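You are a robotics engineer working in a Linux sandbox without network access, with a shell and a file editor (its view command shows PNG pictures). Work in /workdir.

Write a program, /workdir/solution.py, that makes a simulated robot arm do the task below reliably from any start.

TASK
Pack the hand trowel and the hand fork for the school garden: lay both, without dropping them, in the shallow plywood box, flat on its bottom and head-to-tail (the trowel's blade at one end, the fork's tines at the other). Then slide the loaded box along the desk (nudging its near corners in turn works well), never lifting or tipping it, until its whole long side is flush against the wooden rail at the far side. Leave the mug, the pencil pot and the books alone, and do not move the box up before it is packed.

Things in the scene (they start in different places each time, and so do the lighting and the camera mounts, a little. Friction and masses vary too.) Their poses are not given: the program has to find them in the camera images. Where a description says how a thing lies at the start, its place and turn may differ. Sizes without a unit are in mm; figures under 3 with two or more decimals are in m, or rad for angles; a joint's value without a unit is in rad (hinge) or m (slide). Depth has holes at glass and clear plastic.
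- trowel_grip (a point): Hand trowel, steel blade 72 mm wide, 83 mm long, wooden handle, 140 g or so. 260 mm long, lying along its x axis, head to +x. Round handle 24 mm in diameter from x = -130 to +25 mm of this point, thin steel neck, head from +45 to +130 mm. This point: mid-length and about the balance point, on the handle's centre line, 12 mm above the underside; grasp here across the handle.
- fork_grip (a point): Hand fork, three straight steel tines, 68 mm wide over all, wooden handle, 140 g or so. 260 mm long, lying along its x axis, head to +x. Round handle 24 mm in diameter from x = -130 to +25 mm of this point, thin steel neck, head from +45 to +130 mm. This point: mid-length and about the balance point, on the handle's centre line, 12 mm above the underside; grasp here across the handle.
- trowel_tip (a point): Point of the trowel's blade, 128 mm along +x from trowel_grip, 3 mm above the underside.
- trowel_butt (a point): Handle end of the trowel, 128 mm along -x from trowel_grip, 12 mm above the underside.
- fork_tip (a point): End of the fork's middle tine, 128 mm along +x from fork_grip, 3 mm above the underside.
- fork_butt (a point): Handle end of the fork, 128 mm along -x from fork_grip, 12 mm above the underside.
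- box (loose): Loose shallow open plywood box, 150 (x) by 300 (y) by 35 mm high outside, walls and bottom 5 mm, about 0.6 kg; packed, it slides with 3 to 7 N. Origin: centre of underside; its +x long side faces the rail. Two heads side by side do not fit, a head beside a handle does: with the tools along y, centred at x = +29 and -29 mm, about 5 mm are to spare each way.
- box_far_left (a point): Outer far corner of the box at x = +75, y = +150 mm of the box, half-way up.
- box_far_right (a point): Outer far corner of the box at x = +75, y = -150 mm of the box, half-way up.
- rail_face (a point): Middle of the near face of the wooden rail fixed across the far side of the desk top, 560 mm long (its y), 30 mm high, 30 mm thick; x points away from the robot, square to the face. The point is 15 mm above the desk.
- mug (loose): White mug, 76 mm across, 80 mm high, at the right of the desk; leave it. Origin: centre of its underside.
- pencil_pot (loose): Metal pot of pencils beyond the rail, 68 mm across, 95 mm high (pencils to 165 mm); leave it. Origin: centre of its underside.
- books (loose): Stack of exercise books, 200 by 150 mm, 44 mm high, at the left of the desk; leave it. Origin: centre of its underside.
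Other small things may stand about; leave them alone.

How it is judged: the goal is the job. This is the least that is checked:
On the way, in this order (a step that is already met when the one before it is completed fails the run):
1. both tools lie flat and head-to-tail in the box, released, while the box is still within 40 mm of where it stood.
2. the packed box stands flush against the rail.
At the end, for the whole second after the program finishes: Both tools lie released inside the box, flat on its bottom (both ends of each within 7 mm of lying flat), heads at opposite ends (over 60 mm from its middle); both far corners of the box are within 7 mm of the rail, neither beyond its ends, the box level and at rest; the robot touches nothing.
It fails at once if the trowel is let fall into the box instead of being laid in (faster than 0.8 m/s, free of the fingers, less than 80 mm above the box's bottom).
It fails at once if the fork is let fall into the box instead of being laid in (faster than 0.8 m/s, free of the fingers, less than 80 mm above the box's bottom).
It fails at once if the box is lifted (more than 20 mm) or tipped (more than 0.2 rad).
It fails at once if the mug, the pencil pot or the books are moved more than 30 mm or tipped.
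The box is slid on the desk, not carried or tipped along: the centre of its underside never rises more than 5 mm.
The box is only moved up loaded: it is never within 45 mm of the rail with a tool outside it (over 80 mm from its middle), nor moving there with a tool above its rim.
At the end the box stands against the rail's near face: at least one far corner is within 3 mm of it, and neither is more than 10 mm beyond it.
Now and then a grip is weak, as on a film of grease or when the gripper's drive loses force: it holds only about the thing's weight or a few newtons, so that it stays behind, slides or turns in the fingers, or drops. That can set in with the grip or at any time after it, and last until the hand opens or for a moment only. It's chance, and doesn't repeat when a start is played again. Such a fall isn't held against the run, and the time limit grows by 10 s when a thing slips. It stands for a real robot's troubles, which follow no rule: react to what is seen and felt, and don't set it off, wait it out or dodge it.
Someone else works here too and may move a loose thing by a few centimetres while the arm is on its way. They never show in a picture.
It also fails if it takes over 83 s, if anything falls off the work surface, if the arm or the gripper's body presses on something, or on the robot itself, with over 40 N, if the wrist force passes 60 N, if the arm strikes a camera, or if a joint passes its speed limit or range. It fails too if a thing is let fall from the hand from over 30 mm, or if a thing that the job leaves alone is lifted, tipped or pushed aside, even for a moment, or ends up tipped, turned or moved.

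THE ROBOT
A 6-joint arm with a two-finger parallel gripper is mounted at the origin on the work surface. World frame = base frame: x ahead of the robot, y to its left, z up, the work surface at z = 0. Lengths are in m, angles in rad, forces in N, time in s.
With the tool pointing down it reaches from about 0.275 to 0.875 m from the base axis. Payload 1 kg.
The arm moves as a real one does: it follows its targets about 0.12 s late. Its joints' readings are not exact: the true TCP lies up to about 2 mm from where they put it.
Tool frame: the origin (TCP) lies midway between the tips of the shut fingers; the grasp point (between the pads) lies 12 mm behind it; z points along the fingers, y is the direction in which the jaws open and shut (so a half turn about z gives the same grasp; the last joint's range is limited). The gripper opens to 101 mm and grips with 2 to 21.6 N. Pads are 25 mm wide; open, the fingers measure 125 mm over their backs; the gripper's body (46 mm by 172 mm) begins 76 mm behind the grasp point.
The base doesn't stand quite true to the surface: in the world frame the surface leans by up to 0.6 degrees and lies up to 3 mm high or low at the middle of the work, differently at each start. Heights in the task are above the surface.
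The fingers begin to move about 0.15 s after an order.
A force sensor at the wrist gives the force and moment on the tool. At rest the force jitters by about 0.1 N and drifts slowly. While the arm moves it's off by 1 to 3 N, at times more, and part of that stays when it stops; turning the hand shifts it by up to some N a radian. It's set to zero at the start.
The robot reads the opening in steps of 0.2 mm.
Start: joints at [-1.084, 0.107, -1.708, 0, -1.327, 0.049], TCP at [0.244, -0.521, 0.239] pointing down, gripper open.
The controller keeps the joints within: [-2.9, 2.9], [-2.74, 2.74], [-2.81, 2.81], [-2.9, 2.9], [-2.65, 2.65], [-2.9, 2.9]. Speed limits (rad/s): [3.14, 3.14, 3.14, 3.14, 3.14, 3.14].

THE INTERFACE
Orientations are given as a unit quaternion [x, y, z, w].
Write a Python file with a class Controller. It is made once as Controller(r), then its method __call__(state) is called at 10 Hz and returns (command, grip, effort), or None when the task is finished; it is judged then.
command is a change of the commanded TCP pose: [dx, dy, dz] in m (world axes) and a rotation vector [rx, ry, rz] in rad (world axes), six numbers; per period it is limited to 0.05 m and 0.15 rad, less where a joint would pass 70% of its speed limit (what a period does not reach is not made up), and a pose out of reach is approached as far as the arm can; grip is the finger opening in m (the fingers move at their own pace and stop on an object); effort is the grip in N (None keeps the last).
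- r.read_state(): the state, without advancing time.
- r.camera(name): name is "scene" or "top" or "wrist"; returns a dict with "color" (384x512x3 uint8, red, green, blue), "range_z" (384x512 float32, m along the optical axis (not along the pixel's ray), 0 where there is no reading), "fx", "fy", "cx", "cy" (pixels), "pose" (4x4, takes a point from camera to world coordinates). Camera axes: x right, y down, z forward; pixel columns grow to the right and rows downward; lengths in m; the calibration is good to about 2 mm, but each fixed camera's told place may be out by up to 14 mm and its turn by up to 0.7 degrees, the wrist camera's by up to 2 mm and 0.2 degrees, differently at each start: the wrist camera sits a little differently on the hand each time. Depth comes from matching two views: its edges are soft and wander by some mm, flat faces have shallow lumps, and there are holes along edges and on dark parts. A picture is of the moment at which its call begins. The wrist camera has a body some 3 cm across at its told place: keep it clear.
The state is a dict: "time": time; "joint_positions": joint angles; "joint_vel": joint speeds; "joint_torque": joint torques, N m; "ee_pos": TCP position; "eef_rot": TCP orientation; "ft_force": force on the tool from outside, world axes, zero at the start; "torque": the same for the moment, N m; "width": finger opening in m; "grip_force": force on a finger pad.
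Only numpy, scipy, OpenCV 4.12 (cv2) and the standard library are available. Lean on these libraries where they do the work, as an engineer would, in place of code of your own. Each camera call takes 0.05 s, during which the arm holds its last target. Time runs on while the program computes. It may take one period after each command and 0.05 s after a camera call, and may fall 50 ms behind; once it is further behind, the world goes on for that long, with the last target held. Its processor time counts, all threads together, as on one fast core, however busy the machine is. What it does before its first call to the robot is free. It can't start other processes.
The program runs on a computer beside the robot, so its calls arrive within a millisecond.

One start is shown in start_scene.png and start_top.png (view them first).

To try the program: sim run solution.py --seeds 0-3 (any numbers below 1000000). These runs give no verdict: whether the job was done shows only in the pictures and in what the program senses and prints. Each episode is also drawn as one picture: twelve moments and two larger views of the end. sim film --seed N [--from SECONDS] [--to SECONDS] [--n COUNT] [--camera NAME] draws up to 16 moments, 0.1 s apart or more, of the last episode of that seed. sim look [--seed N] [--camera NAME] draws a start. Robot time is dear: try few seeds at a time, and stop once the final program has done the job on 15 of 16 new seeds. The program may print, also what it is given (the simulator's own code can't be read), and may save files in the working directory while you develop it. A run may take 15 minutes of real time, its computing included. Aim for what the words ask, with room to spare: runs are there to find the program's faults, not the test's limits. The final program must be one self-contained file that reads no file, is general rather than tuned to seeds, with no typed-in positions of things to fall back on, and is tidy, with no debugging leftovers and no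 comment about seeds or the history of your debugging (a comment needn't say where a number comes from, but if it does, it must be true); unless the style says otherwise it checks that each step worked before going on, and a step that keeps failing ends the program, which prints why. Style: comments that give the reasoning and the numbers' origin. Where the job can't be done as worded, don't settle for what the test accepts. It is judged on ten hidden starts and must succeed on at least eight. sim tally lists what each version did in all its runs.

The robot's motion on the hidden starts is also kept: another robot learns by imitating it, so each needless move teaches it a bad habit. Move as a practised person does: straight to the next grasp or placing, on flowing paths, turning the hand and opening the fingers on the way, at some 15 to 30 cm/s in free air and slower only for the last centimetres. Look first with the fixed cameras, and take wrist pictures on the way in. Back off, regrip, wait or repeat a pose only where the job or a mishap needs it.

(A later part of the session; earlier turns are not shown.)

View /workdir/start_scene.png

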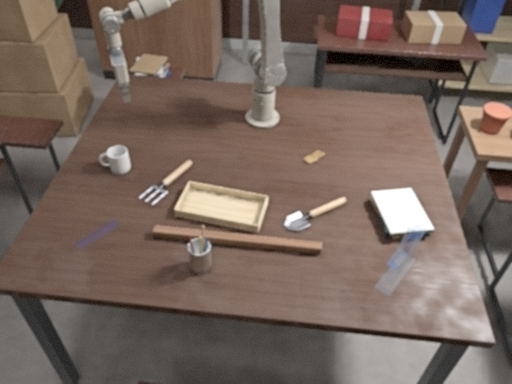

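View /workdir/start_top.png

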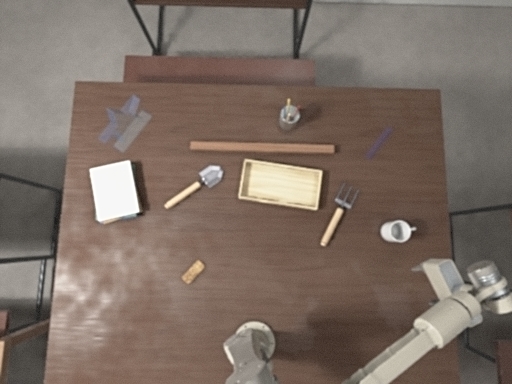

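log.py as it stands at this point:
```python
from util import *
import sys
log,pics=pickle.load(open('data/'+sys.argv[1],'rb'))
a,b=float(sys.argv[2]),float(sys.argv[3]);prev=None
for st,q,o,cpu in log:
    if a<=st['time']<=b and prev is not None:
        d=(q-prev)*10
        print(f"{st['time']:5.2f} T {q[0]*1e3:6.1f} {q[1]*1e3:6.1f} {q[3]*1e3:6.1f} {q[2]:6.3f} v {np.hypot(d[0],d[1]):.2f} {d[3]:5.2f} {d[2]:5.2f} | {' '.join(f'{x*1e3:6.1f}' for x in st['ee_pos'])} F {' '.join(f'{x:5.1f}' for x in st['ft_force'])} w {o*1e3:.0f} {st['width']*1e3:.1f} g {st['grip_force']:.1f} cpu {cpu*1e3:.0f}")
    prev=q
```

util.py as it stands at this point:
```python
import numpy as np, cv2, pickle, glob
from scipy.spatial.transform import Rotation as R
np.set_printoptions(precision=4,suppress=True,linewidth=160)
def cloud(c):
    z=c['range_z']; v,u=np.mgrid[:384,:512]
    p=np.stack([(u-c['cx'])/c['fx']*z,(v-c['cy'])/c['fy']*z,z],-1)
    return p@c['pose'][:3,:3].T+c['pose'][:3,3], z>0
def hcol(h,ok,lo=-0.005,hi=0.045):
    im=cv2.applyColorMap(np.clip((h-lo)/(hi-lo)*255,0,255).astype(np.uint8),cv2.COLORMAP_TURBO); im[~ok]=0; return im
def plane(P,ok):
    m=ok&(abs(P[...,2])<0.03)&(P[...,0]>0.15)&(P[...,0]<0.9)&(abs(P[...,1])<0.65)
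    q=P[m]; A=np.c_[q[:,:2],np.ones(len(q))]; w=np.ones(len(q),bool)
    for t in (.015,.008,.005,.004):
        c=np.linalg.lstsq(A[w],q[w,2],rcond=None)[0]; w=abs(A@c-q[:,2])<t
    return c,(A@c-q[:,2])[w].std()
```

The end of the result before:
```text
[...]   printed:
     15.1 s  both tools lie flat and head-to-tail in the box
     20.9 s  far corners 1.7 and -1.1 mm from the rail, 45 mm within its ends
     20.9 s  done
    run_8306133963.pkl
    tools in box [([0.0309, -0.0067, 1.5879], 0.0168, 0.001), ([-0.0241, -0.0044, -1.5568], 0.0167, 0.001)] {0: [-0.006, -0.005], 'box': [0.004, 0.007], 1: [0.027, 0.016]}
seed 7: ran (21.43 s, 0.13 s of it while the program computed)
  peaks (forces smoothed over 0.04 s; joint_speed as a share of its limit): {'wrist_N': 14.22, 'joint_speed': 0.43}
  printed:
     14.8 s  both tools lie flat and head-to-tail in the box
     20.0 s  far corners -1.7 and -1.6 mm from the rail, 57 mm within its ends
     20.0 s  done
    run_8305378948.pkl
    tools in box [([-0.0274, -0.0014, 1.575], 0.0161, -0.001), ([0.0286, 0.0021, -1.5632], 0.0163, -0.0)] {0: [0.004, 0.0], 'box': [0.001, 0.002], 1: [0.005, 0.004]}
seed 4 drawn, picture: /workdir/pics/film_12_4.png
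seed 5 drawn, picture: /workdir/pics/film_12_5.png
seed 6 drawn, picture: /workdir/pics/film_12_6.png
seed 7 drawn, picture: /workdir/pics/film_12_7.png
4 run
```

```bash
cd /workdir; cat > ends.py <<'E'
import cv2,sys,glob,numpy as np
ims=[]
for s in sys.argv[1:]:
    f=max(glob.glob(f'pics/film_*_{s}.png'),key=lambda f:int(f.split('_')[1]))
    im=cv2.imread(f)[675:];a=im[:330,:600];b=cv2.resize(im[90:330,680:1120],(605,330))
    o=cv2.resize(np.hstack([a,b]),None,fx=.7,fy=.7,interpolation=cv2.INTER_AREA);cv2.putText(o,s,(5,220),0,.8,(0,255,255),2);ims.append(o)
if len(ims)%2: ims.append(ims[0]*0)
cv2.imwrite('m.png',np.vstack([np.hstack(ims[i:i+2]) for i in range(0,len(ims),2)]))
E
python3 ends.py 4 5 6 7; python3 log.py run_8315204498.pkl 9.5 15.5; python3 log.py run_8301628504.pkl 16.3 19.5; python3 log.py run_8306133963.pkl 17.5 20.3; sim film --seed 5 --from 10.8 --to 15.3 --n 16
```

View /workdir/m.png

```text
 9.59 T  403.7  366.4   99.7  0.273 v 0.19 -0.09  1.11 |  414.5  326.5  125.3 F  -1.0  -1.9   1.6 w 60 60.1 g 0.0 cpu 71
 9.74 T  398.7  384.2   90.9  0.382 v 0.18 -0.09  1.09 |  406.6  346.4  113.3 F   0.4  -3.3  -0.3 w 60 60.1 g 0.0 cpu 0
 9.84 T  394.7  398.3   82.1  0.468 v 0.15 -0.09  0.86 |  404.2  363.6  107.4 F  -0.8  -0.9   0.8 w 60 60.1 g 0.0 cpu 0
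 9.94 T  392.1  408.9   73.3  0.532 v 0.11 -0.09  0.65 |  398.9  379.8   98.1 F  -1.4  -0.5  -0.9 w 60 60.1 g 0.0 cpu 64
10.09 T  390.4  415.8   64.6  0.574 v 0.07 -0.09  0.42 |  392.7  396.2   86.7 F  -1.0  -1.8   0.5 w 60 60.1 g 0.0 cpu 0
10.19 T  389.7  418.7   52.6  0.591 v 0.03 -0.12  0.17 |  392.2  407.0   80.6 F   0.3   0.1   0.1 w 60 60.1 g 0.0 cpu 1
10.29 T  390.6  419.2   40.6  0.589 v 0.01 -0.12 -0.02 |  390.0  413.5   71.3 F  -1.4  -1.4  -1.1 w 60 60.1 g 0.0 cpu 43
10.44 T  390.6  419.2   30.0  0.589 v 0.00 -0.11  0.00 |  388.0  416.5   56.6 F  -1.8  -1.4  -0.3 w 60 60.1 g 0.0 cpu 0
10.54 T  390.6  419.2   21.4  0.589 v 0.00 -0.09  0.00 |  391.8  420.4   49.7 F   0.6  -0.7   0.6 w 60 60.1 g 0.0 cpu 0
10.64 T  390.6  419.2   14.9  0.589 v 0.00 -0.07  0.00 |  390.4  419.1   37.7 F   0.0  -0.2  -0.9 w 60 60.1 g 0.0 cpu 0
10.74 T  390.6  419.2   10.3  0.589 v 0.00 -0.05  0.00 |  389.6  418.0   27.7 F  -0.2  -0.7  -0.7 w 60 60.1 g 0.0 cpu 0
10.84 T  390.6  419.2    7.8  0.589 v 0.00 -0.03  0.00 |  390.2  418.6   21.5 F  -0.1  -1.0  -0.6 w 60 60.1 g 0.0 cpu 0
10.94 T  390.6  419.2    7.8  0.589 v 0.00  0.00  0.00 |  390.1  418.6   16.7 F  -0.2  -1.5  -0.6 w 0 60.1 g 0.0 cpu 0
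11.04 T  390.6  419.2    7.8  0.589 v 0.00  0.00  0.00 |  390.1  418.4   13.8 F  -0.2  -1.2   0.1 w 0 60.1 g 0.0 cpu 0
11.14 T  390.6  419.2    7.8  0.589 v 0.00  0.00  0.00 |  390.1  418.6   13.4 F   0.0  -1.1  -0.3 w 0 57.0 g 0.0 cpu 0
11.24 T  390.6  419.2    7.8  0.589 v 0.00  0.00  0.00 |  390.4  418.9   13.6 F   0.2  -1.2  -0.3 w 0 44.4 g 0.0 cpu 0
11.34 T  390.6  419.2    7.8  0.589 v 0.00  0.00  0.00 |  390.1  418.6   13.3 F  -0.2  -1.5  -0.4 w 0 30.4 g 0.0 cpu 0
11.44 T  390.6  419.2    7.8  0.589 v 0.00  0.00  0.00 |  390.3  418.7   13.4 F  -0.1  -1.2  -0.4 w 0 23.5 g 21.6 cpu 0
11.54 T  390.6  419.2   15.3  0.589 v 0.00  0.08  0.00 |  390.2  418.7   13.4 F  -0.3  -1.4  -0.4 w 0 23.5 g 21.6 cpu 0
11.64 T  390.6  419.2   29.8  0.589 v 0.00  0.15  0.00 |  390.1  418.6   13.5 F   0.3  -0.6  -0.6 w 0 23.8 g 5.2 cpu 0
11.74 T  390.6  419.2   50.1  0.589 v 0.00  0.20  0.00 |  388.3  416.6   18.2 F  -0.8  -1.8  -0.5 w 0 22.2 g 4.4 cpu 28
11.89 T  392.2  419.8   70.4  0.589 v 0.02  0.20  0.00 |  391.1  419.6   37.2 F   1.0  -0.9   0.2 w 42 1.3 g 0.0 cpu 0
11.99 T  392.2  419.8   90.7  0.589 v 0.00  0.20  0.00 |  387.3  415.1   49.7 F  -0.4  -2.1  -1.7 w 42 0.4 g 0.0 cpu 0
12.09 T  392.2  419.8  111.0  0.589 v 0.00  0.20  0.00 |  390.9  418.3   72.1 F   1.1  -0.1   0.5 w 42 3.5 g 0.0 cpu 0
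12.19 T  392.2  419.8  129.2  0.589 v 0.00  0.18  0.00 |  391.3  418.6   92.8 F   0.3  -2.1   0.9 w 42 16.1 g 0.0 cpu 0
12.29 T  392.2  419.8  145.5  0.589 v 0.00  0.16  0.00 |  390.9  418.0  112.3 F  -0.2  -0.5  -0.2 w 42 29.9 g 0.0 cpu 0
12.39 T  389.4  417.0  154.2  0.583 v 0.04  0.09 -0.06 |  391.2  418.5  131.5 F   0.4  -1.9   0.6 w 60 40.3 g 0.0 cpu 82
12.59 T  389.4  417.0  155.5  0.583 v 0.00  0.01  0.00 |  392.1  419.6  152.7 F   0.6  -0.4   0.0 w 60 42.0 g 0.0 cpu 1
12.69 T  389.4  417.0  149.2  0.583 v 0.00 -0.06  0.00 |  388.0  415.0  155.4 F  -1.1  -2.2  -1.3 w 60 45.1 g 0.0 cpu 0
12.79 T  390.3  417.5  135.5  0.587 v 0.01 -0.14  0.03 |  390.2  417.0  161.4 F  -0.1  -1.4   1.4 w 60 56.5 g 0.0 cpu 54
12.94 T  390.3  417.5  115.2  0.587 v 0.00 -0.20  0.00 |  388.9  415.7  153.6 F  -0.7  -2.4  -0.3 w 60 59.8 g 0.0 cpu 0
13.04 T  390.3  417.5   95.4  0.587 v 0.00 -0.20  0.00 |  391.2  418.6  144.3 F  -0.5  -0.8   0.8 w 60 60.1 g 0.0 cpu 0
13.14 T  389.4  417.1   77.6  0.589 v 0.01 -0.18  0.02 |  390.3  417.3  123.8 F  -1.0   0.0  -0.6 w 60 60.1 g 0.0 cpu 61
13.29 T  389.4  417.1   61.8  0.589 v 0.00 -0.16  0.00 |  387.9  414.5   97.5 F  -1.4  -1.5  -1.3 w 60 60.1 g 0.0 cpu 1
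13.39 T  389.4  417.1   49.8  0.589 v 0.00 -0.12  0.00 |  391.0  418.5   87.5 F  -0.4  -0.4   1.2 w 60 60.1 g 0.0 cpu 0
13.49 T  390.2  417.7   37.8  0.590 v 0.01 -0.12  0.01 |  389.1  416.4   70.0 F  -0.1  -1.9   0.2 w 60 60.1 g 0.0 cpu 70
13.64 T  390.2  417.7   27.7  0.590 v 0.00 -0.10  0.00 |  388.0  415.0   53.4 F  -1.1  -1.8  -0.5 w 60 60.1 g 0.0 cpu 0
13.74 T  390.2  417.7   19.6  0.590 v 0.00 -0.08  0.00 |  391.4  419.0   46.9 F   1.1  -1.4   0.6 w 60 60.1 g 0.0 cpu 0
13.84 T  390.2  417.7   13.6  0.590 v 0.00 -0.06  0.00 |  389.6  417.0   34.9 F  -0.6  -1.8  -0.2 w 60 60.1 g 0.0 cpu 0
13.94 T  390.2  417.7    9.5  0.590 v 0.00 -0.04  0.00 |  389.3  416.5   25.8 F  -0.1  -1.6  -0.6 w 60 60.1 g 0.0 cpu 0
14.04 T  390.2  417.7    7.4  0.590 v 0.00 -0.02  0.00 |  389.8  417.3   20.2 F  -0.2  -1.1  -0.9 w 60 60.1 g 0.0 cpu 0
14.14 T  390.2  417.7    7.4  0.590 v 0.00  0.00  0.00 |  389.8  417.0   15.8 F  -1.1  -1.1  -0.2 w 0 60.1 g 0.0 cpu 0
14.24 T  390.2  417.7    7.4  0.590 v 0.00  0.00  0.00 |  389.6  417.0   13.4 F   0.0  -1.1  -0.4 w 0 60.1 g 0.0 cpu 0
14.34 T  390.2  417.7    7.4  0.590 v 0.00  0.00  0.00 |  389.8  417.1   13.1 F  -0.2  -1.4  -0.5 w 0 57.0 g 0.0 cpu 0
14.44 T  390.2  417.7    7.4  0.590 v 0.00  0.00  0.00 |  390.0  417.4   13.3 F  -0.1  -1.3  -0.3 w 0 44.4 g 0.0 cpu 0
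14.54 T  390.2  417.7    7.4  0.590 v 0.00  0.00  0.00 |  389.8  417.2   13.0 F  -0.3  -1.5   0.0 w 0 30.4 g 0.0 cpu 0
14.64 T  390.2  417.7    7.4  0.590 v 0.00  0.00  0.00 |  389.8  417.2   13.1 F  -0.2  -1.4  -0.2 w 0 23.5 g 21.6 cpu 0
14.74 T  390.2  417.7   14.9  0.590 v 0.00  0.08  0.00 |  389.8  417.2   13.1 F  -0.3  -1.2  -0.2 w 0 23.5 g 21.6 cpu 0
14.84 T  390.2  417.7   29.5  0.590 v 0.00  0.15  0.00 |  389.7  417.1   13.1 F   0.3  -0.8  -1.4 w 0 23.5 g 21.6 cpu 0
14.94 T  390.2  417.7   49.8  0.590 v 0.00  0.20  0.00 |  387.0  414.0   16.6 F  -0.9  -2.0  -3.2 w 0 23.5 g 21.6 cpu 47
15.09 T  391.2  410.5   67.2  0.600 v 0.07  0.17  0.10 |  390.1  417.7   35.9 F   0.6   1.5  -1.5 w 0 23.5 g 21.6 cpu 0
15.19 T  393.1  396.2   78.7  0.620 v 0.14  0.11  0.20 |  387.8  414.5   50.6 F  -2.9  -1.5  -1.6 w 0 23.5 g 21.6 cpu 0
15.29 T  395.9  374.7   83.6  0.650 v 0.22  0.05  0.30 |  390.9  411.2   70.2 F  -1.3  -1.4  -2.2 w 0 23.5 g 21.6 cpu 46
15.44 T  399.6  346.9   83.6  0.689 v 0.28  0.00  0.39 |  394.9  397.5   86.9 F   0.0   0.9  -1.2 w 0 23.5 g 21.6 cpu 1
16.35 T  430.6   20.5   38.5 -0.065 v 0.00 -0.09  0.00 |  430.8   19.6   61.7 F  -0.3  -0.6  -0.1 w 101 100.8 g 0.0 cpu 1
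16.45 T  430.6   20.5   31.2 -0.065 v 0.00 -0.07  0.00 |  433.2   20.0   53.0 F   1.8  -0.1   0.6 w 101 100.8 g 0.0 cpu 2
16.55 T  430.6   20.5   25.9 -0.065 v 0.00 -0.05  0.00 |  430.3   20.0   41.1 F   0.8  -2.1  -0.3 w 101 100.8 g 0.0 cpu 0
16.65 T  430.6   20.5   22.6 -0.065 v 0.00 -0.03  0.00 |  429.9   20.0   32.9 F   1.9  -0.6  -0.5 w 101 100.8 g 0.0 cpu 0
16.75 T  430.6   20.5   21.6 -0.065 v 0.00 -0.01  0.00 |  430.2   20.0   27.3 F   1.3  -0.6  -0.2 w 101 100.8 g 0.0 cpu 0
16.85 T  433.6   20.3   21.5 -0.065 v 0.03 -0.00  0.00 |  430.0   20.1   23.6 F   0.9  -0.2   0.0 w 101 100.8 g 0.0 cpu 0
16.95 T  439.6   20.0   21.5 -0.065 v 0.06 -0.00  0.00 |  430.1   20.2   22.1 F   0.8  -0.2   0.4 w 101 100.8 g 0.0 cpu 0
17.05 T  448.3   18.4   21.4 -0.058 v 0.09 -0.00  0.08 |  431.5   20.3   21.0 F   1.0   0.0   0.3 w 101 100.8 g 0.0 cpu 0
17.15 T  458.2   16.8   21.4 -0.057 v 0.10 -0.00  0.00 |  437.6   19.9   21.2 F   0.6  -0.1   0.2 w 101 100.8 g 0.0 cpu 0
17.25 T  466.8   15.5   21.3 -0.057 v 0.09 -0.00 -0.00 |  445.8   18.8   21.5 F   0.3   0.0   2.2 w 101 100.8 g 1.4 cpu 0
17.35 T  473.2   14.4   21.9 -0.057 v 0.06  0.01  0.00 |  449.5   17.1   21.0 F  -6.6   0.7   8.6 w 101 100.8 g 3.6 cpu 0
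17.45 T  477.2   13.8   21.9 -0.057 v 0.04 -0.00  0.00 |  462.3   15.5   20.6 F  -1.2  -0.5   0.5 w 101 100.8 g 1.4 cpu 0
17.55 T  480.6   13.4   21.8 -0.057 v 0.03 -0.00 -0.00 |  468.6   14.4   20.6 F  -2.6   0.6   2.3 w 101 100.8 g 1.9 cpu 0
17.65 T  484.1   13.2   21.8 -0.057 v 0.03  0.00  0.00 |  472.8   13.7   20.6 F  -2.5  -0.3   2.1 w 101 100.8 g 2.0 cpu 0
17.75 T  487.6   13.0   21.8 -0.057 v 0.03  0.00  0.00 |  477.7   13.1   20.6 F  -2.1   0.1   0.3 w 101 100.8 g 1.2 cpu 0
17.85 T  491.1   12.8   22.1 -0.057 v 0.03  0.00  0.00 |  477.6   13.1   20.6 F  -6.9   0.9   5.0 w 101 100.8 g 4.0 cpu 0
17.95 T  494.6   12.6   22.7 -0.057 v 0.03  0.01  0.00 |  477.5   13.1   20.7 F -10.4   1.4   8.8 w 101 100.8 g 5.9 cpu 0
18.05 T  494.6   12.6   22.7 -0.057 v 0.00  0.00  0.00 |  477.3   13.1   20.8 F -13.9   1.5  12.3 w 101 100.8 g 7.7 cpu 0
18.15 T  494.6   12.6   22.7 -0.057 v 0.00  0.00  0.00 |  477.3   13.1   20.9 F -16.2   2.0  14.5 w 101 100.8 g 9.2 cpu 0
18.25 T  487.1   12.9   22.7 -0.057 v 0.07  0.00  0.00 |  477.2   13.1   20.9 F -17.0   1.7  14.6 w 101 100.8 g 9.4 cpu 0
18.35 T  472.6   13.5   22.7 -0.057 v 0.15  0.00  0.00 |  477.2   13.1   20.9 F -16.2   1.8  13.5 w 101 100.8 g 9.2 cpu 0
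18.45 T  464.1   13.9   22.7 -0.057 v 0.09  0.00  0.00 |  477.5   13.1   20.8 F  -9.6   2.2   6.0 w 101 100.8 g 5.3 cpu 1
18.55 T  463.0   13.9   30.2 -0.057 v 0.01  0.08  0.00 |  477.2   12.5   22.0 F   0.9  -1.0  -0.9 w 101 100.8 g 0.0 cpu 0
18.65 T  463.0   13.9   45.2 -0.057 v 0.00  0.15  0.00 |  471.4   13.3   26.5 F   0.8   0.3   0.4 w 101 100.8 g 0.0 cpu 0
18.75 T  463.0   13.9   65.5 -0.057 v 0.00  0.20  0.00 |  463.5   12.8   30.0 F   0.5  -0.6  -1.0 w 101 100.8 g 0.0 cpu 0
18.85 T  470.5   13.0   85.8 -0.057 v 0.08  0.20  0.00 |  463.2   13.0   43.8 F   1.4  -0.5  -1.5 w 101 100.8 g 0.0 cpu 0
18.95 T  485.4   11.3  106.1 -0.057 v 0.15  0.20  0.00 |  463.4   13.2   62.7 F   0.2  -1.1  -0.0 w 101 100.8 g 0.0 cpu 0
19.05 T  507.7    8.6  126.4 -0.057 v 0.23  0.20  0.00 |  470.1   12.9   83.0 F   0.0  -0.2  -0.4 w 101 100.8 g 0.0 cpu 0
19.15 T  527.2    6.2  143.0 -0.057 v 0.20  0.17  0.00 |  483.7   11.5  103.4 F   1.0  -0.5  -0.1 w 101 100.8 g 0.0 cpu 0
19.25 T  540.7    4.6  153.7 -0.057 v 0.14  0.11  0.00 |  504.9    9.2  123.9 F   0.8  -0.5  -0.1 w 101 100.8 g 0.0 cpu 0
19.35 T  548.3    3.7  157.7 -0.057 v 0.08  0.04  0.00 |  524.8    6.8  141.2 F   1.7   0.4   1.7 w 101 100.8 g 0.0 cpu 0
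19.45 T  549.3    3.6  157.7 -0.057 v 0.01  0.00  0.00 |  539.1    4.9  152.5 F   0.2   0.2  -0.1 w 101 100.8 g 0.0 cpu 0
17.50 T  360.9   64.5   24.1 -0.157 v 0.06 -0.00  0.00 |  354.3   60.1   32.2 F  -0.9   0.7  -0.1 w 101 100.8 g 0.0 cpu 0
17.60 T  369.5   62.3   24.0 -0.147 v 0.09 -0.00  0.10 |  355.7   59.4   30.9 F  -2.1  -0.1  -0.2 w 101 100.8 g 0.0 cpu 0
17.70 T  378.6   58.2   23.9 -0.115 v 0.10 -0.00  0.32 |  361.8   58.6   31.1 F  -1.3   0.6  -0.6 w 101 100.8 g 0.0 cpu 0
17.80 T  387.9   54.5   24.0 -0.083 v 0.10  0.00  0.32 |  367.9   56.6   31.2 F  -4.6   1.0   3.6 w 101 100.8 g 1.9 cpu 0
17.90 T  397.3   51.0   24.1 -0.051 v 0.10  0.00  0.32 |  375.4   52.6   30.5 F  -5.4  -0.7   4.9 w 101 100.8 g 2.0 cpu 0
18.00 T  406.8   47.8   24.0 -0.020 v 0.10 -0.00  0.32 |  385.5   49.0   30.4 F  -4.9   0.2   2.2 w 101 100.8 g 1.5 cpu 0
18.10 T  416.6   46.4   24.0 -0.004 v 0.10 -0.00  0.16 |  394.3   45.4   30.4 F  -4.7  -0.9   2.9 w 101 100.8 g 1.8 cpu 0
18.20 T  426.6   46.3   24.1 -0.004 v 0.10  0.00 -0.00 |  403.8   42.2   30.3 F  -5.1  -1.0   3.5 w 101 100.8 g 1.8 cpu 0
18.30 T  436.6   46.3   24.2 -0.004 v 0.10  0.00 -0.00 |  413.5   40.4   30.3 F  -5.4  -0.8   4.1 w 101 100.8 g 2.1 cpu 0
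18.40 T  446.6   46.3   24.1 -0.004 v 0.10 -0.00  0.00 |  425.0   40.4   30.1 F  -3.9  -0.5   2.5 w 101 100.8 g 1.6 cpu 0
18.50 T  456.6   46.2   24.0 -0.004 v 0.10 -0.00  0.00 |  435.8   40.3   30.1 F  -4.3   0.3   1.5 w 101 100.8 g 1.3 cpu 0
18.60 T  466.6   46.2   24.0 -0.004 v 0.10 -0.00 -0.00 |  445.5   40.3   30.1 F  -3.7   0.2   0.1 w 101 100.8 g 1.5 cpu 0
18.70 T  476.6   46.1   23.8 -0.004 v 0.10 -0.00  0.00 |  456.4   40.4   30.0 F  -3.0  -0.5  -0.8 w 101 100.8 g 1.1 cpu 0
18.80 T  486.6   46.1   23.7 -0.004 v 0.10 -0.00 -0.00 |  466.3   40.2   30.0 F  -3.9   0.7  -0.3 w 101 100.8 g 1.1 cpu 0
18.90 T  496.6   46.1   23.5 -0.004 v 0.10 -0.00 -0.00 |  476.3   40.2   29.9 F  -4.4  -0.2  -1.7 w 101 100.8 g 1.1 cpu 0
19.00 T  505.3   46.0   23.3 -0.004 v 0.09 -0.00  0.00 |  486.8   40.2   30.2 F  -4.3  -0.3  -1.5 w 101 100.8 g 1.0 cpu 0
19.10 T  511.8   46.0   23.1 -0.004 v 0.06 -0.00  0.00 |  497.0   40.2   30.3 F  -3.8  -0.4  -1.5 w 101 100.8 g 1.0 cpu 0
19.20 T  515.7   46.0   22.9 -0.004 v 0.04 -0.00 -0.00 |  506.1   40.2   30.4 F  -4.2   0.1  -1.9 w 101 100.8 g 1.0 cpu 0
19.30 T  519.2   46.0   22.8 -0.004 v 0.03 -0.00 -0.00 |  513.1   40.2   30.4 F  -3.2   0.3  -1.9 w 101 100.8 g 1.0 cpu 0
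19.40 T  522.7   46.0   22.7 -0.004 v 0.03 -0.00  0.00 |  517.1   40.2   30.4 F  -3.9   0.3  -0.8 w 101 100.8 g 1.5 cpu 0
19.50 T  526.2   45.9   22.9 -0.004 v 0.03  0.00  0.00 |  517.2   40.3   30.5 F  -8.5   1.0   3.9 w 101 100.8 g 3.5 cpu 0
19.60 T  526.2   45.9   22.9 -0.004 v 0.00  0.00  0.00 |  517.6   40.8   30.5 F -11.5   1.4   7.9 w 101 100.8 g 5.1 cpu 0
19.70 T  526.2   45.9   22.9 -0.004 v 0.00  0.00  0.00 |  518.1   41.3   30.6 F -14.1   2.7   9.9 w 101 100.8 g 6.5 cpu 0
19.80 T  518.9   44.5   30.0 -0.004 v 0.07  0.07  0.00 |  518.2   41.4   30.6 F -14.5   2.5   9.8 w 101 100.8 g 6.7 cpu 0
19.90 T  507.9   42.3   30.6 -0.004 v 0.11  0.01  0.00 |  518.2   41.4   30.7 F -13.0   2.7   6.2 w 101 100.8 g 6.0 cpu 0
20.00 T  504.3   41.6   38.8 -0.004 v 0.04  0.08  0.00 |  518.1   40.4   32.1 F  -3.5   1.6  -2.2 w 101 100.8 g 1.3 cpu 0
20.10 T  504.3   41.6   54.4 -0.004 v 0.00  0.16  0.00 |  518.1   37.4   41.2 F  -0.6  -0.6   0.3 w 101 100.8 g 0.0 cpu 0
20.20 T  511.2   44.7   74.7 -0.004 v 0.07  0.20  0.00 |  511.8   36.2   48.8 F  -1.8  -0.4   0.4 w 101 100.8 g 0.0 cpu 0
20.30 T  524.9   50.8   95.0 -0.004 v 0.15  0.20  0.00 |  507.8   35.8   60.5 F  -2.1  -0.6  -1.1 w 101 100.8 g 0.0 cpu 0
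picture: /workdir/pics/part_0_5.png
```

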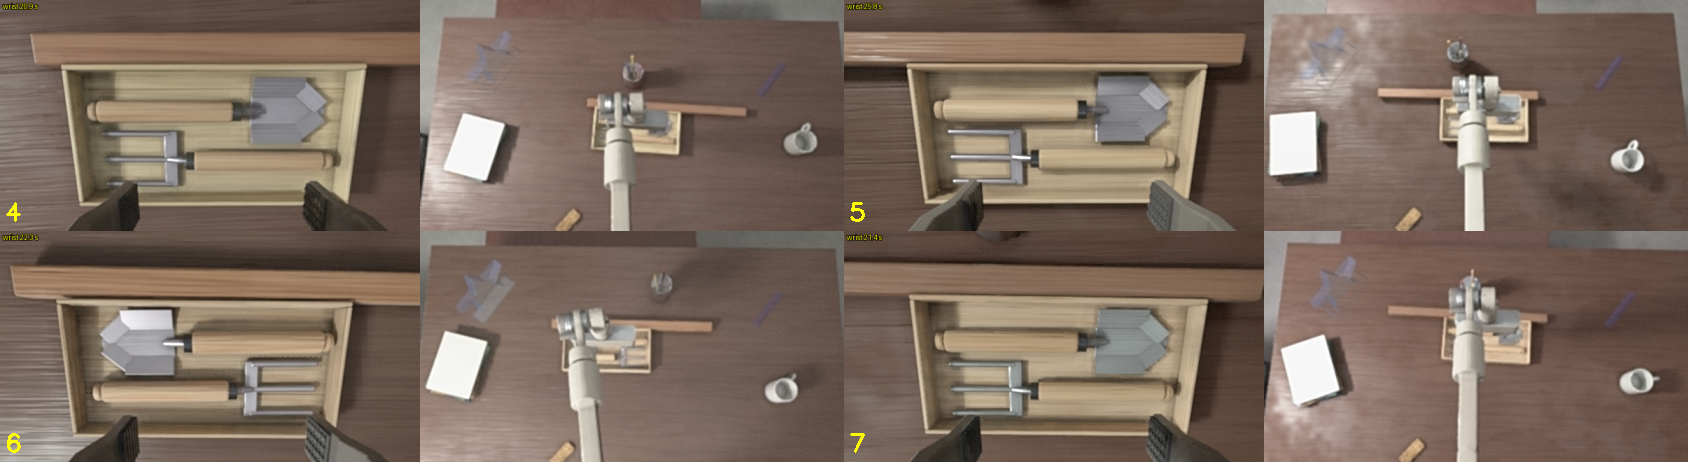

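```bash
cd /workdir; python3 log.py run_8306133963.pkl 0 3.6; python3 log.py run_8315204498.pkl 0 3.6;  python3 -c "
from util import *
for f in ('8306133963','8315204498','8301628504','8305378948'):
    log,pics=pickle.load(open(f'data/run_{f}.pkl','rb'))
    print(f)
    for i in range(4,len(log)):
        if np.allclose(log[i][1],log[i-3][1]) and not np.allclose(log[i][1],log[min(i+1,len(log)-1)][1]): st,q=log[i][:2];print(round(st['time'],1),(st['ee_pos']-q[[0,1,3]])*1000,R.from_quat(st['eef_rot']).as_euler('ZYX')-[q[2],0,0],st['joint_positions'])
    if f=='8306133963':
        for p in pics[:32]: print(round(p['state']['time'],2),p['box'],[t[0] for t in p['tools']])
"
```

```text
 0.30 T  255.1 -501.2  214.5 -1.191 v 0.13 -0.09 -0.38 |  241.6 -515.1  230.5 F  -0.9  -0.5   0.2 w 60 100.8 g 0.0 cpu 0
 0.40 T  268.8 -487.4  205.7 -1.247 v 0.19 -0.09 -0.57 |  246.4 -513.7  227.8 F  -0.2  -0.7   0.4 w 60 97.7 g 0.0 cpu 1
 0.50 T  286.3 -469.5  197.0 -1.321 v 0.25 -0.09 -0.73 |  254.9 -505.4  219.7 F  -0.5  -0.5   0.5 w 60 85.1 g 0.0 cpu 0
 0.60 T  303.9 -451.7  188.3 -1.394 v 0.25 -0.09 -0.73 |  267.5 -492.0  210.3 F   0.4   0.3   0.1 w 60 71.3 g 0.0 cpu 0
 0.70 T  321.5 -433.9  179.6 -1.467 v 0.25 -0.09 -0.73 |  284.3 -475.4  202.2 F   0.6   0.1   0.5 w 60 61.6 g 0.0 cpu 0
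 0.80 T  339.1 -416.1  170.8 -1.540 v 0.25 -0.09 -0.73 |  301.7 -457.7  193.7 F  -1.3  -0.6   0.9 w 60 60.3 g 0.0 cpu 2
 0.90 T  356.7 -398.3  162.1 -1.613 v 0.25 -0.09 -0.73 |  319.2 -439.9  185.1 F   1.1  -0.0  -0.3 w 60 60.1 g 0.0 cpu 1
 1.00 T  374.3 -380.5  153.4 -1.686 v 0.25 -0.09 -0.73 |  336.7 -422.1  176.5 F   0.2   0.8   0.4 w 60 60.1 g 0.0 cpu 0
 1.10 T  391.9 -362.7  144.7 -1.760 v 0.25 -0.09 -0.73 |  354.1 -404.4  168.4 F   0.2  -0.4  -0.6 w 60 60.1 g 0.0 cpu 0
 1.20 T  409.5 -344.8  136.0 -1.833 v 0.25 -0.09 -0.73 |  371.8 -386.9  160.1 F   1.4   0.2   1.2 w 60 60.1 g 0.0 cpu 0
 1.30 T  427.1 -327.0  127.3 -1.906 v 0.25 -0.09 -0.73 |  389.2 -369.1  151.3 F   1.9  -0.3  -0.4 w 60 60.1 g 0.0 cpu 0
 1.40 T  444.4 -309.2  126.1 -1.980 v 0.25 -0.01 -0.74 |  406.6 -351.4  142.7 F   0.2  -0.5  -0.3 w 60 60.1 g 0.0 cpu 62
 1.55 T  461.8 -291.3  117.4 -2.054 v 0.25 -0.09 -0.74 |  425.9 -329.3  132.0 F   0.7  -1.5   1.0 w 60 60.1 g 0.0 cpu 0
 1.65 T  479.2 -273.4  108.1 -2.129 v 0.25 -0.09 -0.74 |  441.0 -315.1  129.8 F  -0.5  -0.4   0.9 w 60 60.1 g 0.0 cpu 0
 1.75 T  496.4 -255.1   98.7 -2.200 v 0.25 -0.09 -0.72 |  458.4 -298.6  123.8 F   0.1  -1.4  -0.7 w 60 60.1 g 0.0 cpu 65
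 1.90 T  511.2 -239.3   89.4 -2.262 v 0.22 -0.09 -0.61 |  476.4 -275.6  110.9 F  -1.5  -0.7  -0.5 w 60 60.1 g 0.0 cpu 1
 2.00 T  522.4 -227.4   80.0 -2.308 v 0.16 -0.09 -0.47 |  493.2 -262.2  104.8 F   2.3  -0.8  -0.1 w 60 60.1 g 0.0 cpu 0
 2.10 T  529.6 -219.4   70.1 -2.339 v 0.11 -0.10 -0.30 |  506.6 -246.3   94.9 F   0.1  -0.5  -0.2 w 60 60.1 g 0.0 cpu 65
 2.25 T  533.3 -215.3   60.0 -2.354 v 0.06 -0.10 -0.16 |  519.2 -230.4   82.6 F  -0.3  -1.0  -0.2 w 60 60.1 g 0.0 cpu 1
 2.35 T  533.4 -215.1   48.0 -2.355 v 0.00 -0.12 -0.00 |  527.5 -225.0   76.0 F   1.5  -0.3   0.5 w 60 60.1 g 0.0 cpu 0
 2.45 T  533.4 -215.1   36.5 -2.355 v 0.00 -0.12  0.00 |  530.6 -220.1   65.5 F  -0.0  -0.8  -0.1 w 60 60.1 g 0.0 cpu 0
 2.55 T  533.4 -215.1   27.0 -2.355 v 0.00 -0.10  0.00 |  533.7 -220.1   55.5 F   0.8  -1.4   0.9 w 60 60.1 g 0.0 cpu 0
 2.65 T  533.4 -215.1   19.5 -2.355 v 0.00 -0.08  0.00 |  535.1 -220.9   45.3 F   0.7  -1.7   1.0 w 60 60.1 g 0.0 cpu 0
 2.75 T  533.4 -215.1   14.0 -2.355 v 0.00 -0.06  0.00 |  534.6 -220.6   35.2 F   0.5  -1.4  -0.8 w 60 60.1 g 0.0 cpu 0
 2.85 T  533.4 -215.1   10.5 -2.355 v 0.00 -0.04  0.00 |  535.1 -220.9   27.8 F   0.4  -1.1  -0.3 w 60 60.1 g 0.0 cpu 0
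 2.95 T  533.4 -215.1    9.2 -2.355 v 0.00 -0.01  0.00 |  535.5 -221.1   22.4 F   0.2  -1.1  -0.8 w 60 60.1 g 0.0 cpu 0
 3.05 T  533.4 -215.1    9.2 -2.355 v 0.00  0.00  0.00 |  535.5 -221.1   18.7 F   0.7  -0.8  -0.1 w 0 60.1 g 0.0 cpu 0
 3.15 T  533.4 -215.1    9.2 -2.355 v 0.00  0.00  0.00 |  535.6 -221.1   17.1 F   0.7  -0.7   0.0 w 0 60.1 g 0.0 cpu 0
 3.25 T  533.4 -215.1    9.2 -2.355 v 0.00  0.00  0.00 |  535.9 -221.1   17.0 F   0.7  -0.9   0.1 w 0 57.0 g 0.0 cpu 0
 3.35 T  533.4 -215.1    9.2 -2.355 v 0.00  0.00  0.00 |  536.1 -221.1   17.1 F   0.9  -1.0  -0.0 w 0 44.4 g 0.0 cpu 0
 3.45 T  533.4 -215.1    9.2 -2.355 v 0.00  0.00  0.00 |  535.6 -220.8   16.9 F  -0.1  -0.4   0.5 w 0 30.4 g 0.0 cpu 0
 3.55 T  533.4 -215.1    9.2 -2.355 v 0.00  0.00  0.00 |  535.9 -221.0   16.8 F   1.1  -1.4  -0.6 w 0 22.0 g 20.8 cpu 0
 0.29 T  257.5 -507.5  212.2 -1.068 v 0.12 -0.13  0.44 |  244.5 -520.2  232.6 F  -0.3  -0.1   0.1 w 60 100.8 g 0.0 cpu 0
 0.39 T  270.8 -495.0  199.4 -1.002 v 0.18 -0.13  0.66 |  248.4 -517.9  228.8 F  -0.8  -0.2   1.8 w 60 97.7 g 0.0 cpu 0
 0.49 T  288.2 -478.8  186.5 -0.919 v 0.24 -0.13  0.83 |  256.6 -509.7  217.9 F  -1.0   0.7  -0.5 w 60 85.1 g 0.0 cpu 52
 0.64 T  305.6 -462.6  173.6 -0.836 v 0.24 -0.13  0.83 |  271.1 -493.5  201.5 F  -0.5  -0.6  -0.9 w 60 64.5 g 0.0 cpu 1
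 0.74 T  323.0 -446.3  160.7 -0.753 v 0.24 -0.13  0.83 |  286.2 -482.8  194.8 F  -0.5  -0.5   0.4 w 60 60.5 g 0.0 cpu 0
 0.84 T  340.3 -430.2  147.9 -0.670 v 0.24 -0.13  0.84 |  302.8 -466.2  181.3 F   0.2   0.2  -1.8 w 60 60.1 g 0.0 cpu 65
 0.99 T  357.7 -414.1  135.1 -0.586 v 0.24 -0.13  0.84 |  323.1 -445.9  165.8 F  -2.4   0.9   0.9 w 60 60.1 g 0.0 cpu 0
 1.09 T  375.1 -397.9  122.2 -0.503 v 0.24 -0.13  0.84 |  338.7 -435.0  157.5 F  -2.0  -0.6   2.1 w 60 60.1 g 0.0 cpu 0
 1.19 T  392.0 -381.5  109.3 -0.418 v 0.24 -0.13  0.84 |  354.8 -418.5  143.8 F  -2.4   0.4   0.7 w 60 60.1 g 0.0 cpu 53
 1.34 T  407.2 -366.7   96.4 -0.342 v 0.21 -0.13  0.76 |  374.5 -398.0  127.6 F  -2.0   0.4  -0.7 w 60 60.1 g 0.0 cpu 0
 1.44 T  419.0 -355.4   83.5 -0.284 v 0.16 -0.13  0.59 |  390.6 -386.9  119.0 F   1.2  -1.3   0.2 w 60 60.1 g 0.0 cpu 0
 1.54 T  426.2 -346.9   70.1 -0.245 v 0.11 -0.13  0.39 |  404.5 -371.7  105.3 F   0.5  -0.8  -1.2 w 60 60.1 g 0.0 cpu 59
 1.69 T  430.3 -342.1   56.5 -0.223 v 0.06 -0.14  0.22 |  417.9 -356.1   88.8 F  -1.1  -0.2  -0.4 w 60 60.1 g 0.0 cpu 0
 1.79 T  430.9 -341.4   44.5 -0.220 v 0.01 -0.12  0.03 |  426.6 -351.3   79.7 F  -0.3  -2.7   0.3 w 60 60.1 g 0.0 cpu 0
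 1.89 T  431.8 -341.6   32.5 -0.222 v 0.01 -0.12 -0.02 |  429.0 -344.7   64.5 F  -0.6  -0.6  -0.3 w 60 60.1 g 0.0 cpu 61
 2.04 T  431.8 -341.6   22.2 -0.222 v 0.00 -0.10  0.00 |  428.6 -341.6   48.2 F  -0.8  -0.2   0.2 w 60 60.1 g 0.0 cpu 0
 2.14 T  431.8 -341.6   13.9 -0.222 v 0.00 -0.08  0.00 |  432.8 -344.1   41.1 F  -0.2  -0.8   0.5 w 60 60.1 g 0.0 cpu 0
 2.24 T  431.8 -341.6    7.6 -0.222 v 0.00 -0.06  0.00 |  431.0 -342.7   29.3 F  -1.1  -0.2  -0.5 w 60 60.1 g 0.0 cpu 0
 2.34 T  431.8 -341.6    3.3 -0.222 v 0.00 -0.04  0.00 |  430.4 -342.1   20.0 F  -1.0  -0.4  -0.4 w 60 60.1 g 0.0 cpu 0
 2.44 T  431.8 -341.6    1.0 -0.222 v 0.00 -0.02  0.00 |  431.2 -342.5   14.1 F  -0.4  -1.2  -0.2 w 60 60.1 g 0.0 cpu 0
 2.54 T  431.8 -341.6    1.0 -0.222 v 0.00  0.00  0.00 |  431.2 -342.4    9.6 F  -0.1  -0.8  -0.3 w 0 60.1 g 0.0 cpu 0
 2.64 T  431.8 -341.6    1.0 -0.222 v 0.00  0.00  0.00 |  431.2 -342.2    6.9 F  -0.1  -0.6  -0.2 w 0 60.1 g 0.0 cpu 0
 2.74 T  431.8 -341.6    1.0 -0.222 v 0.00  0.00  0.00 |  431.4 -342.4    6.7 F  -0.3  -0.5  -0.1 w 0 57.0 g 0.0 cpu 0
 2.84 T  431.8 -341.6    1.0 -0.222 v 0.00  0.00  0.00 |  431.7 -342.5    6.9 F  -0.3  -0.8  -0.1 w 0 44.4 g 0.0 cpu 0
 2.94 T  431.8 -341.6    1.0 -0.222 v 0.00  0.00  0.00 |  431.4 -342.3    6.6 F  -0.5  -0.5  -0.4 w 0 30.4 g 0.0 cpu 0
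 3.04 T  431.8 -341.6    1.0 -0.222 v 0.00  0.00  0.00 |  431.5 -342.2    6.7 F  -0.2  -0.4  -0.3 w 0 23.5 g 21.6 cpu 0
 3.14 T  431.8 -341.6    8.5 -0.222 v 0.00  0.08  0.00 |  431.5 -342.3    6.7 F  -0.3  -0.6  -0.0 w 0 23.5 g 21.6 cpu 0
 3.24 T  431.8 -341.6   23.1 -0.222 v 0.00  0.15  0.00 |  431.4 -342.2    6.7 F   0.4  -1.1  -1.6 w 0 23.5 g 21.6 cpu 0
 3.34 T  431.8 -341.6   43.4 -0.222 v 0.00  0.20  0.00 |  427.8 -339.6   10.1 F  -1.4  -0.1  -2.8 w 0 23.5 g 21.6 cpu 31
 3.49 T  431.8 -341.6   63.0 -0.222 v 0.00  0.20  0.00 |  431.9 -342.4   29.2 F  -0.2  -2.1  -2.3 w 0 23.5 g 21.6 cpu 0
 3.59 T  432.8 -336.5   76.6 -0.249 v 0.05  0.14 -0.27 |  428.6 -340.1   44.2 F  -2.7   0.7  -2.8 w 0 23.5 g 21.6 cpu 0
8306133963
3.5 [ 2.5513 -5.8109  7.6616] [ 0.0005  0.0004 -3.141 ] [-0.3425  0.3566 -1.8625  0.0001 -0.9219  2.0118]
6.8 [ 2.8586 -5.7284  8.1194] [ 0.0008  0.0001 -3.1405] [ 0.2075  0.1565 -2.0789 -0.0003 -0.9051  1.9346]
10.8 [ 2.5538 -5.7019  7.7783] [ 0.0009 -0.0006 -3.1413] [ 0.6569  0.2996 -1.9333  0.     -0.9081  0.395 ]
14.7 [ 2.7552 -5.752   7.9946] [ 0.001   0.0001 -3.1408] [ 0.2615  0.0409 -2.2053 -0.0003 -0.8947  1.9878]
0.0 None []
1.4 [ 0.4559  0.0839 -0.1423] [array([ 0.5408, -0.2118,  0.7623]), array([0.4508, 0.312 , 0.1999])]
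1.75 [ 0.4559  0.0839 -0.1423] [array([ 0.5346, -0.2164,  0.776 ]), array([0.4508, 0.312 , 0.1999])]
2.1 [ 0.4559  0.0839 -0.1423] [array([ 0.5343, -0.2147,  0.7834]), array([0.4508, 0.312 , 0.1999])]
3.85 [ 0.4559  0.0839 -0.1423] [array([ 0.5314, -0.2193,  0.7871]), array([0.4508, 0.312 , 0.1999])]
4.2 [ 0.4559  0.0839 -0.1423] [array([ 0.5406, -0.2144,  0.7892]), array([0.4508, 0.312 , 0.1999])]
4.55 [ 0.4559  0.0839 -0.1423] [array([ 0.534 , -0.177 ,  0.8737]), array([0.4508, 0.312 , 0.1999])]
4.9 [ 0.4559  0.0839 -0.1423] [array([ 0.5188, -0.0994,  1.0441]), array([0.4508, 0.312 , 0.1999])]
5.25 [ 0.4559  0.0839 -0.1423] [array([ 0.5038, -0.0208,  1.2184]), array([0.4508, 0.312 , 0.1999])]
5.6 [ 0.4559  0.0839 -0.1423] [array([0.4904, 0.0487, 1.3719]), array([0.4508, 0.312 , 0.1999])]
7.25 [ 0.4601  0.0913 -0.1568] [array([0.4911, 0.0815, 1.4151]), array([0.4508, 0.312 , 0.1999])]
7.25 [ 0.4603  0.0913 -0.1599] [array([0.4896, 0.0818, 1.4299]), array([0.4508, 0.312 , 0.1999])]
7.65 [ 0.4601  0.0913 -0.1589] [array([0.4895, 0.0818, 1.4308]), array([0.4508, 0.312 , 0.1999])]
8.0 [ 0.4599  0.0914 -0.1572] [array([0.4892, 0.0819, 1.4326]), array([0.4508, 0.312 , 0.1999])]
8.35 [ 0.4593  0.0908 -0.1567] [array([0.4887, 0.0813, 1.4331]), array([0.4508, 0.312 , 0.1999])]
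8.7 [ 0.4588  0.0903 -0.1559] [array([0.4882, 0.0809, 1.4339]), array([0.4777, 0.3284, 0.2539])]
9.05 [ 0.4586  0.0899 -0.1555] [array([0.488 , 0.0805, 1.4343]), array([0.4509, 0.3216, 0.2642])]
9.4 [ 0.4582  0.0895 -0.1569] [array([0.4876, 0.0801, 1.4329]), array([0.451 , 0.3211, 0.2658])]
11.05 [ 0.4582  0.0895 -0.1569] [array([0.4876, 0.0801, 1.4329]), array([0.4507, 0.3123, 0.2617])]
11.4 [ 0.4582  0.0895 -0.1569] [array([0.4876, 0.0801, 1.4329]), array([0.4533, 0.314 , 0.2575])]
11.75 [ 0.4588  0.0892 -0.154 ] [array([0.4882, 0.0798, 1.4357]), array([0.4524, 0.2946, 0.0764])]
12.1 [ 0.4587  0.0894 -0.1538] [array([0.4881, 0.08  , 1.436 ]), array([ 0.4477,  0.2518, -0.2898])]
12.45 [ 0.4584  0.0894 -0.1554] [array([0.4878, 0.08  , 1.4343]), array([ 0.4431,  0.2093, -0.6662])]
12.8 [ 0.4587  0.0896 -0.1545] [array([0.4881, 0.0802, 1.4352]), array([ 0.4401,  0.1666, -1.0426])]
13.15 [ 0.4589  0.0902 -0.1558] [array([0.4883, 0.0807, 1.434 ]), array([ 0.4375,  0.1233, -1.4181])]
13.5 [ 0.4592  0.0901 -0.1555] [array([0.4885, 0.0807, 1.4342]), array([ 0.4357,  0.0941, -1.6763])]
15.05 [ 0.4595  0.0901 -0.1563] [array([0.4888, 0.0806, 1.4335]), array([ 0.4365,  0.0888, -1.7259])]
15.05 [ 0.4597  0.09   -0.1569] [array([0.489 , 0.0806, 1.4329]), array([ 0.4351,  0.0894, -1.7087])]
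15.45 [ 0.4597  0.09   -0.1574] [array([0.489 , 0.0806, 1.4324]), array([ 0.4351,  0.0894, -1.7092])]
15.8 [ 0.4597  0.09   -0.1584] [array([0.489 , 0.0805, 1.4314]), array([ 0.4351,  0.0895, -1.7101])]
16.15 [ 0.4592  0.091  -0.1553] [array([0.4885, 0.0816, 1.4345]), array([ 0.4346,  0.0903, -1.7071])]
16.5 [ 0.4591  0.0902 -0.1577] [array([0.4885, 0.0808, 1.4321]), array([ 0.4345,  0.0896, -1.7094])]
8315204498
3.0 [-0.2898 -0.6724  5.6591] [ 0.0006 -0.0004 -3.1414] [-0.6196  0.3141 -1.9418  0.0004 -0.8854 -0.3988]
6.9 [ 0.1274 -0.8535  6.1189] [ 0.0007  0.0001 -3.1405] [ 0.0222  0.1848 -2.0697 -0.0004 -0.8861  1.9817]
11.4 [-0.3544 -0.4776  5.6515] [ 0.0009 -0.0006 -3.1415] [ 0.8698  0.347  -1.883  -0.0001 -0.911   0.28  ]
14.6 [-0.4117 -0.4413  5.6953] [ 0.0008 -0.0005 -3.1414] [ 0.8687  0.3447 -1.8868  0.     -0.9096  0.2777]
18.2 [ 0.1011 -0.6834  5.999 ] [ 0.0008 -0.0004  3.1406] [ 0.0719  0.0717 -2.1977 -0.0002 -0.8711 -1.1117]
8301628504
3.2 [-0.3588 -0.4604  0.483 ] [ 0.0003 -0.0005  3.1415] [-0.5379  0.3259 -1.9216  0.     -0.8936 -0.2794]
7.0 [-0.1338 -0.4494  0.8049] [0.001  0.0001 3.1408] [ 0.0763  0.207  -2.0587 -0.0003 -0.8751 -1.43  ]
10.6 [-0.3623 -0.2692  0.5406] [0.0005 0.0004 3.1412] [ 0.5459  0.4441 -1.7644 -0.     -0.9325 -2.3372]
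14.0 [ 0.0601 -0.328   0.9672] [ 0.0009 -0.0001  3.1403] [ 0.0618  0.3215 -1.9158 -0.0001 -0.903  -1.4449]
8305378948
3.3 [-0.2925 -0.787   5.6888] [ 0.0006 -0.0005  3.1414] [-0.472   0.37   -1.8556 -0.     -0.9155 -0.4026]
7.1 [-0.0116 -0.77    6.0664] [0.0007 0.0003 3.1408] [ 0.0225  0.2734 -1.9487 -0.0002 -0.9186 -1.6994]
10.7 [-0.3505 -0.4933  5.6767] [0.001  0.0003 3.1409] [ 0.698   0.3014 -1.9341  0.0003 -0.9054 -2.3304]
14.4 [ 0.0538 -0.7579  6.1895] [0.0009 0.0004 3.1406] [ 0.0333  0.3862 -1.8001 -0.0004 -0.9542 -1.6904]
```

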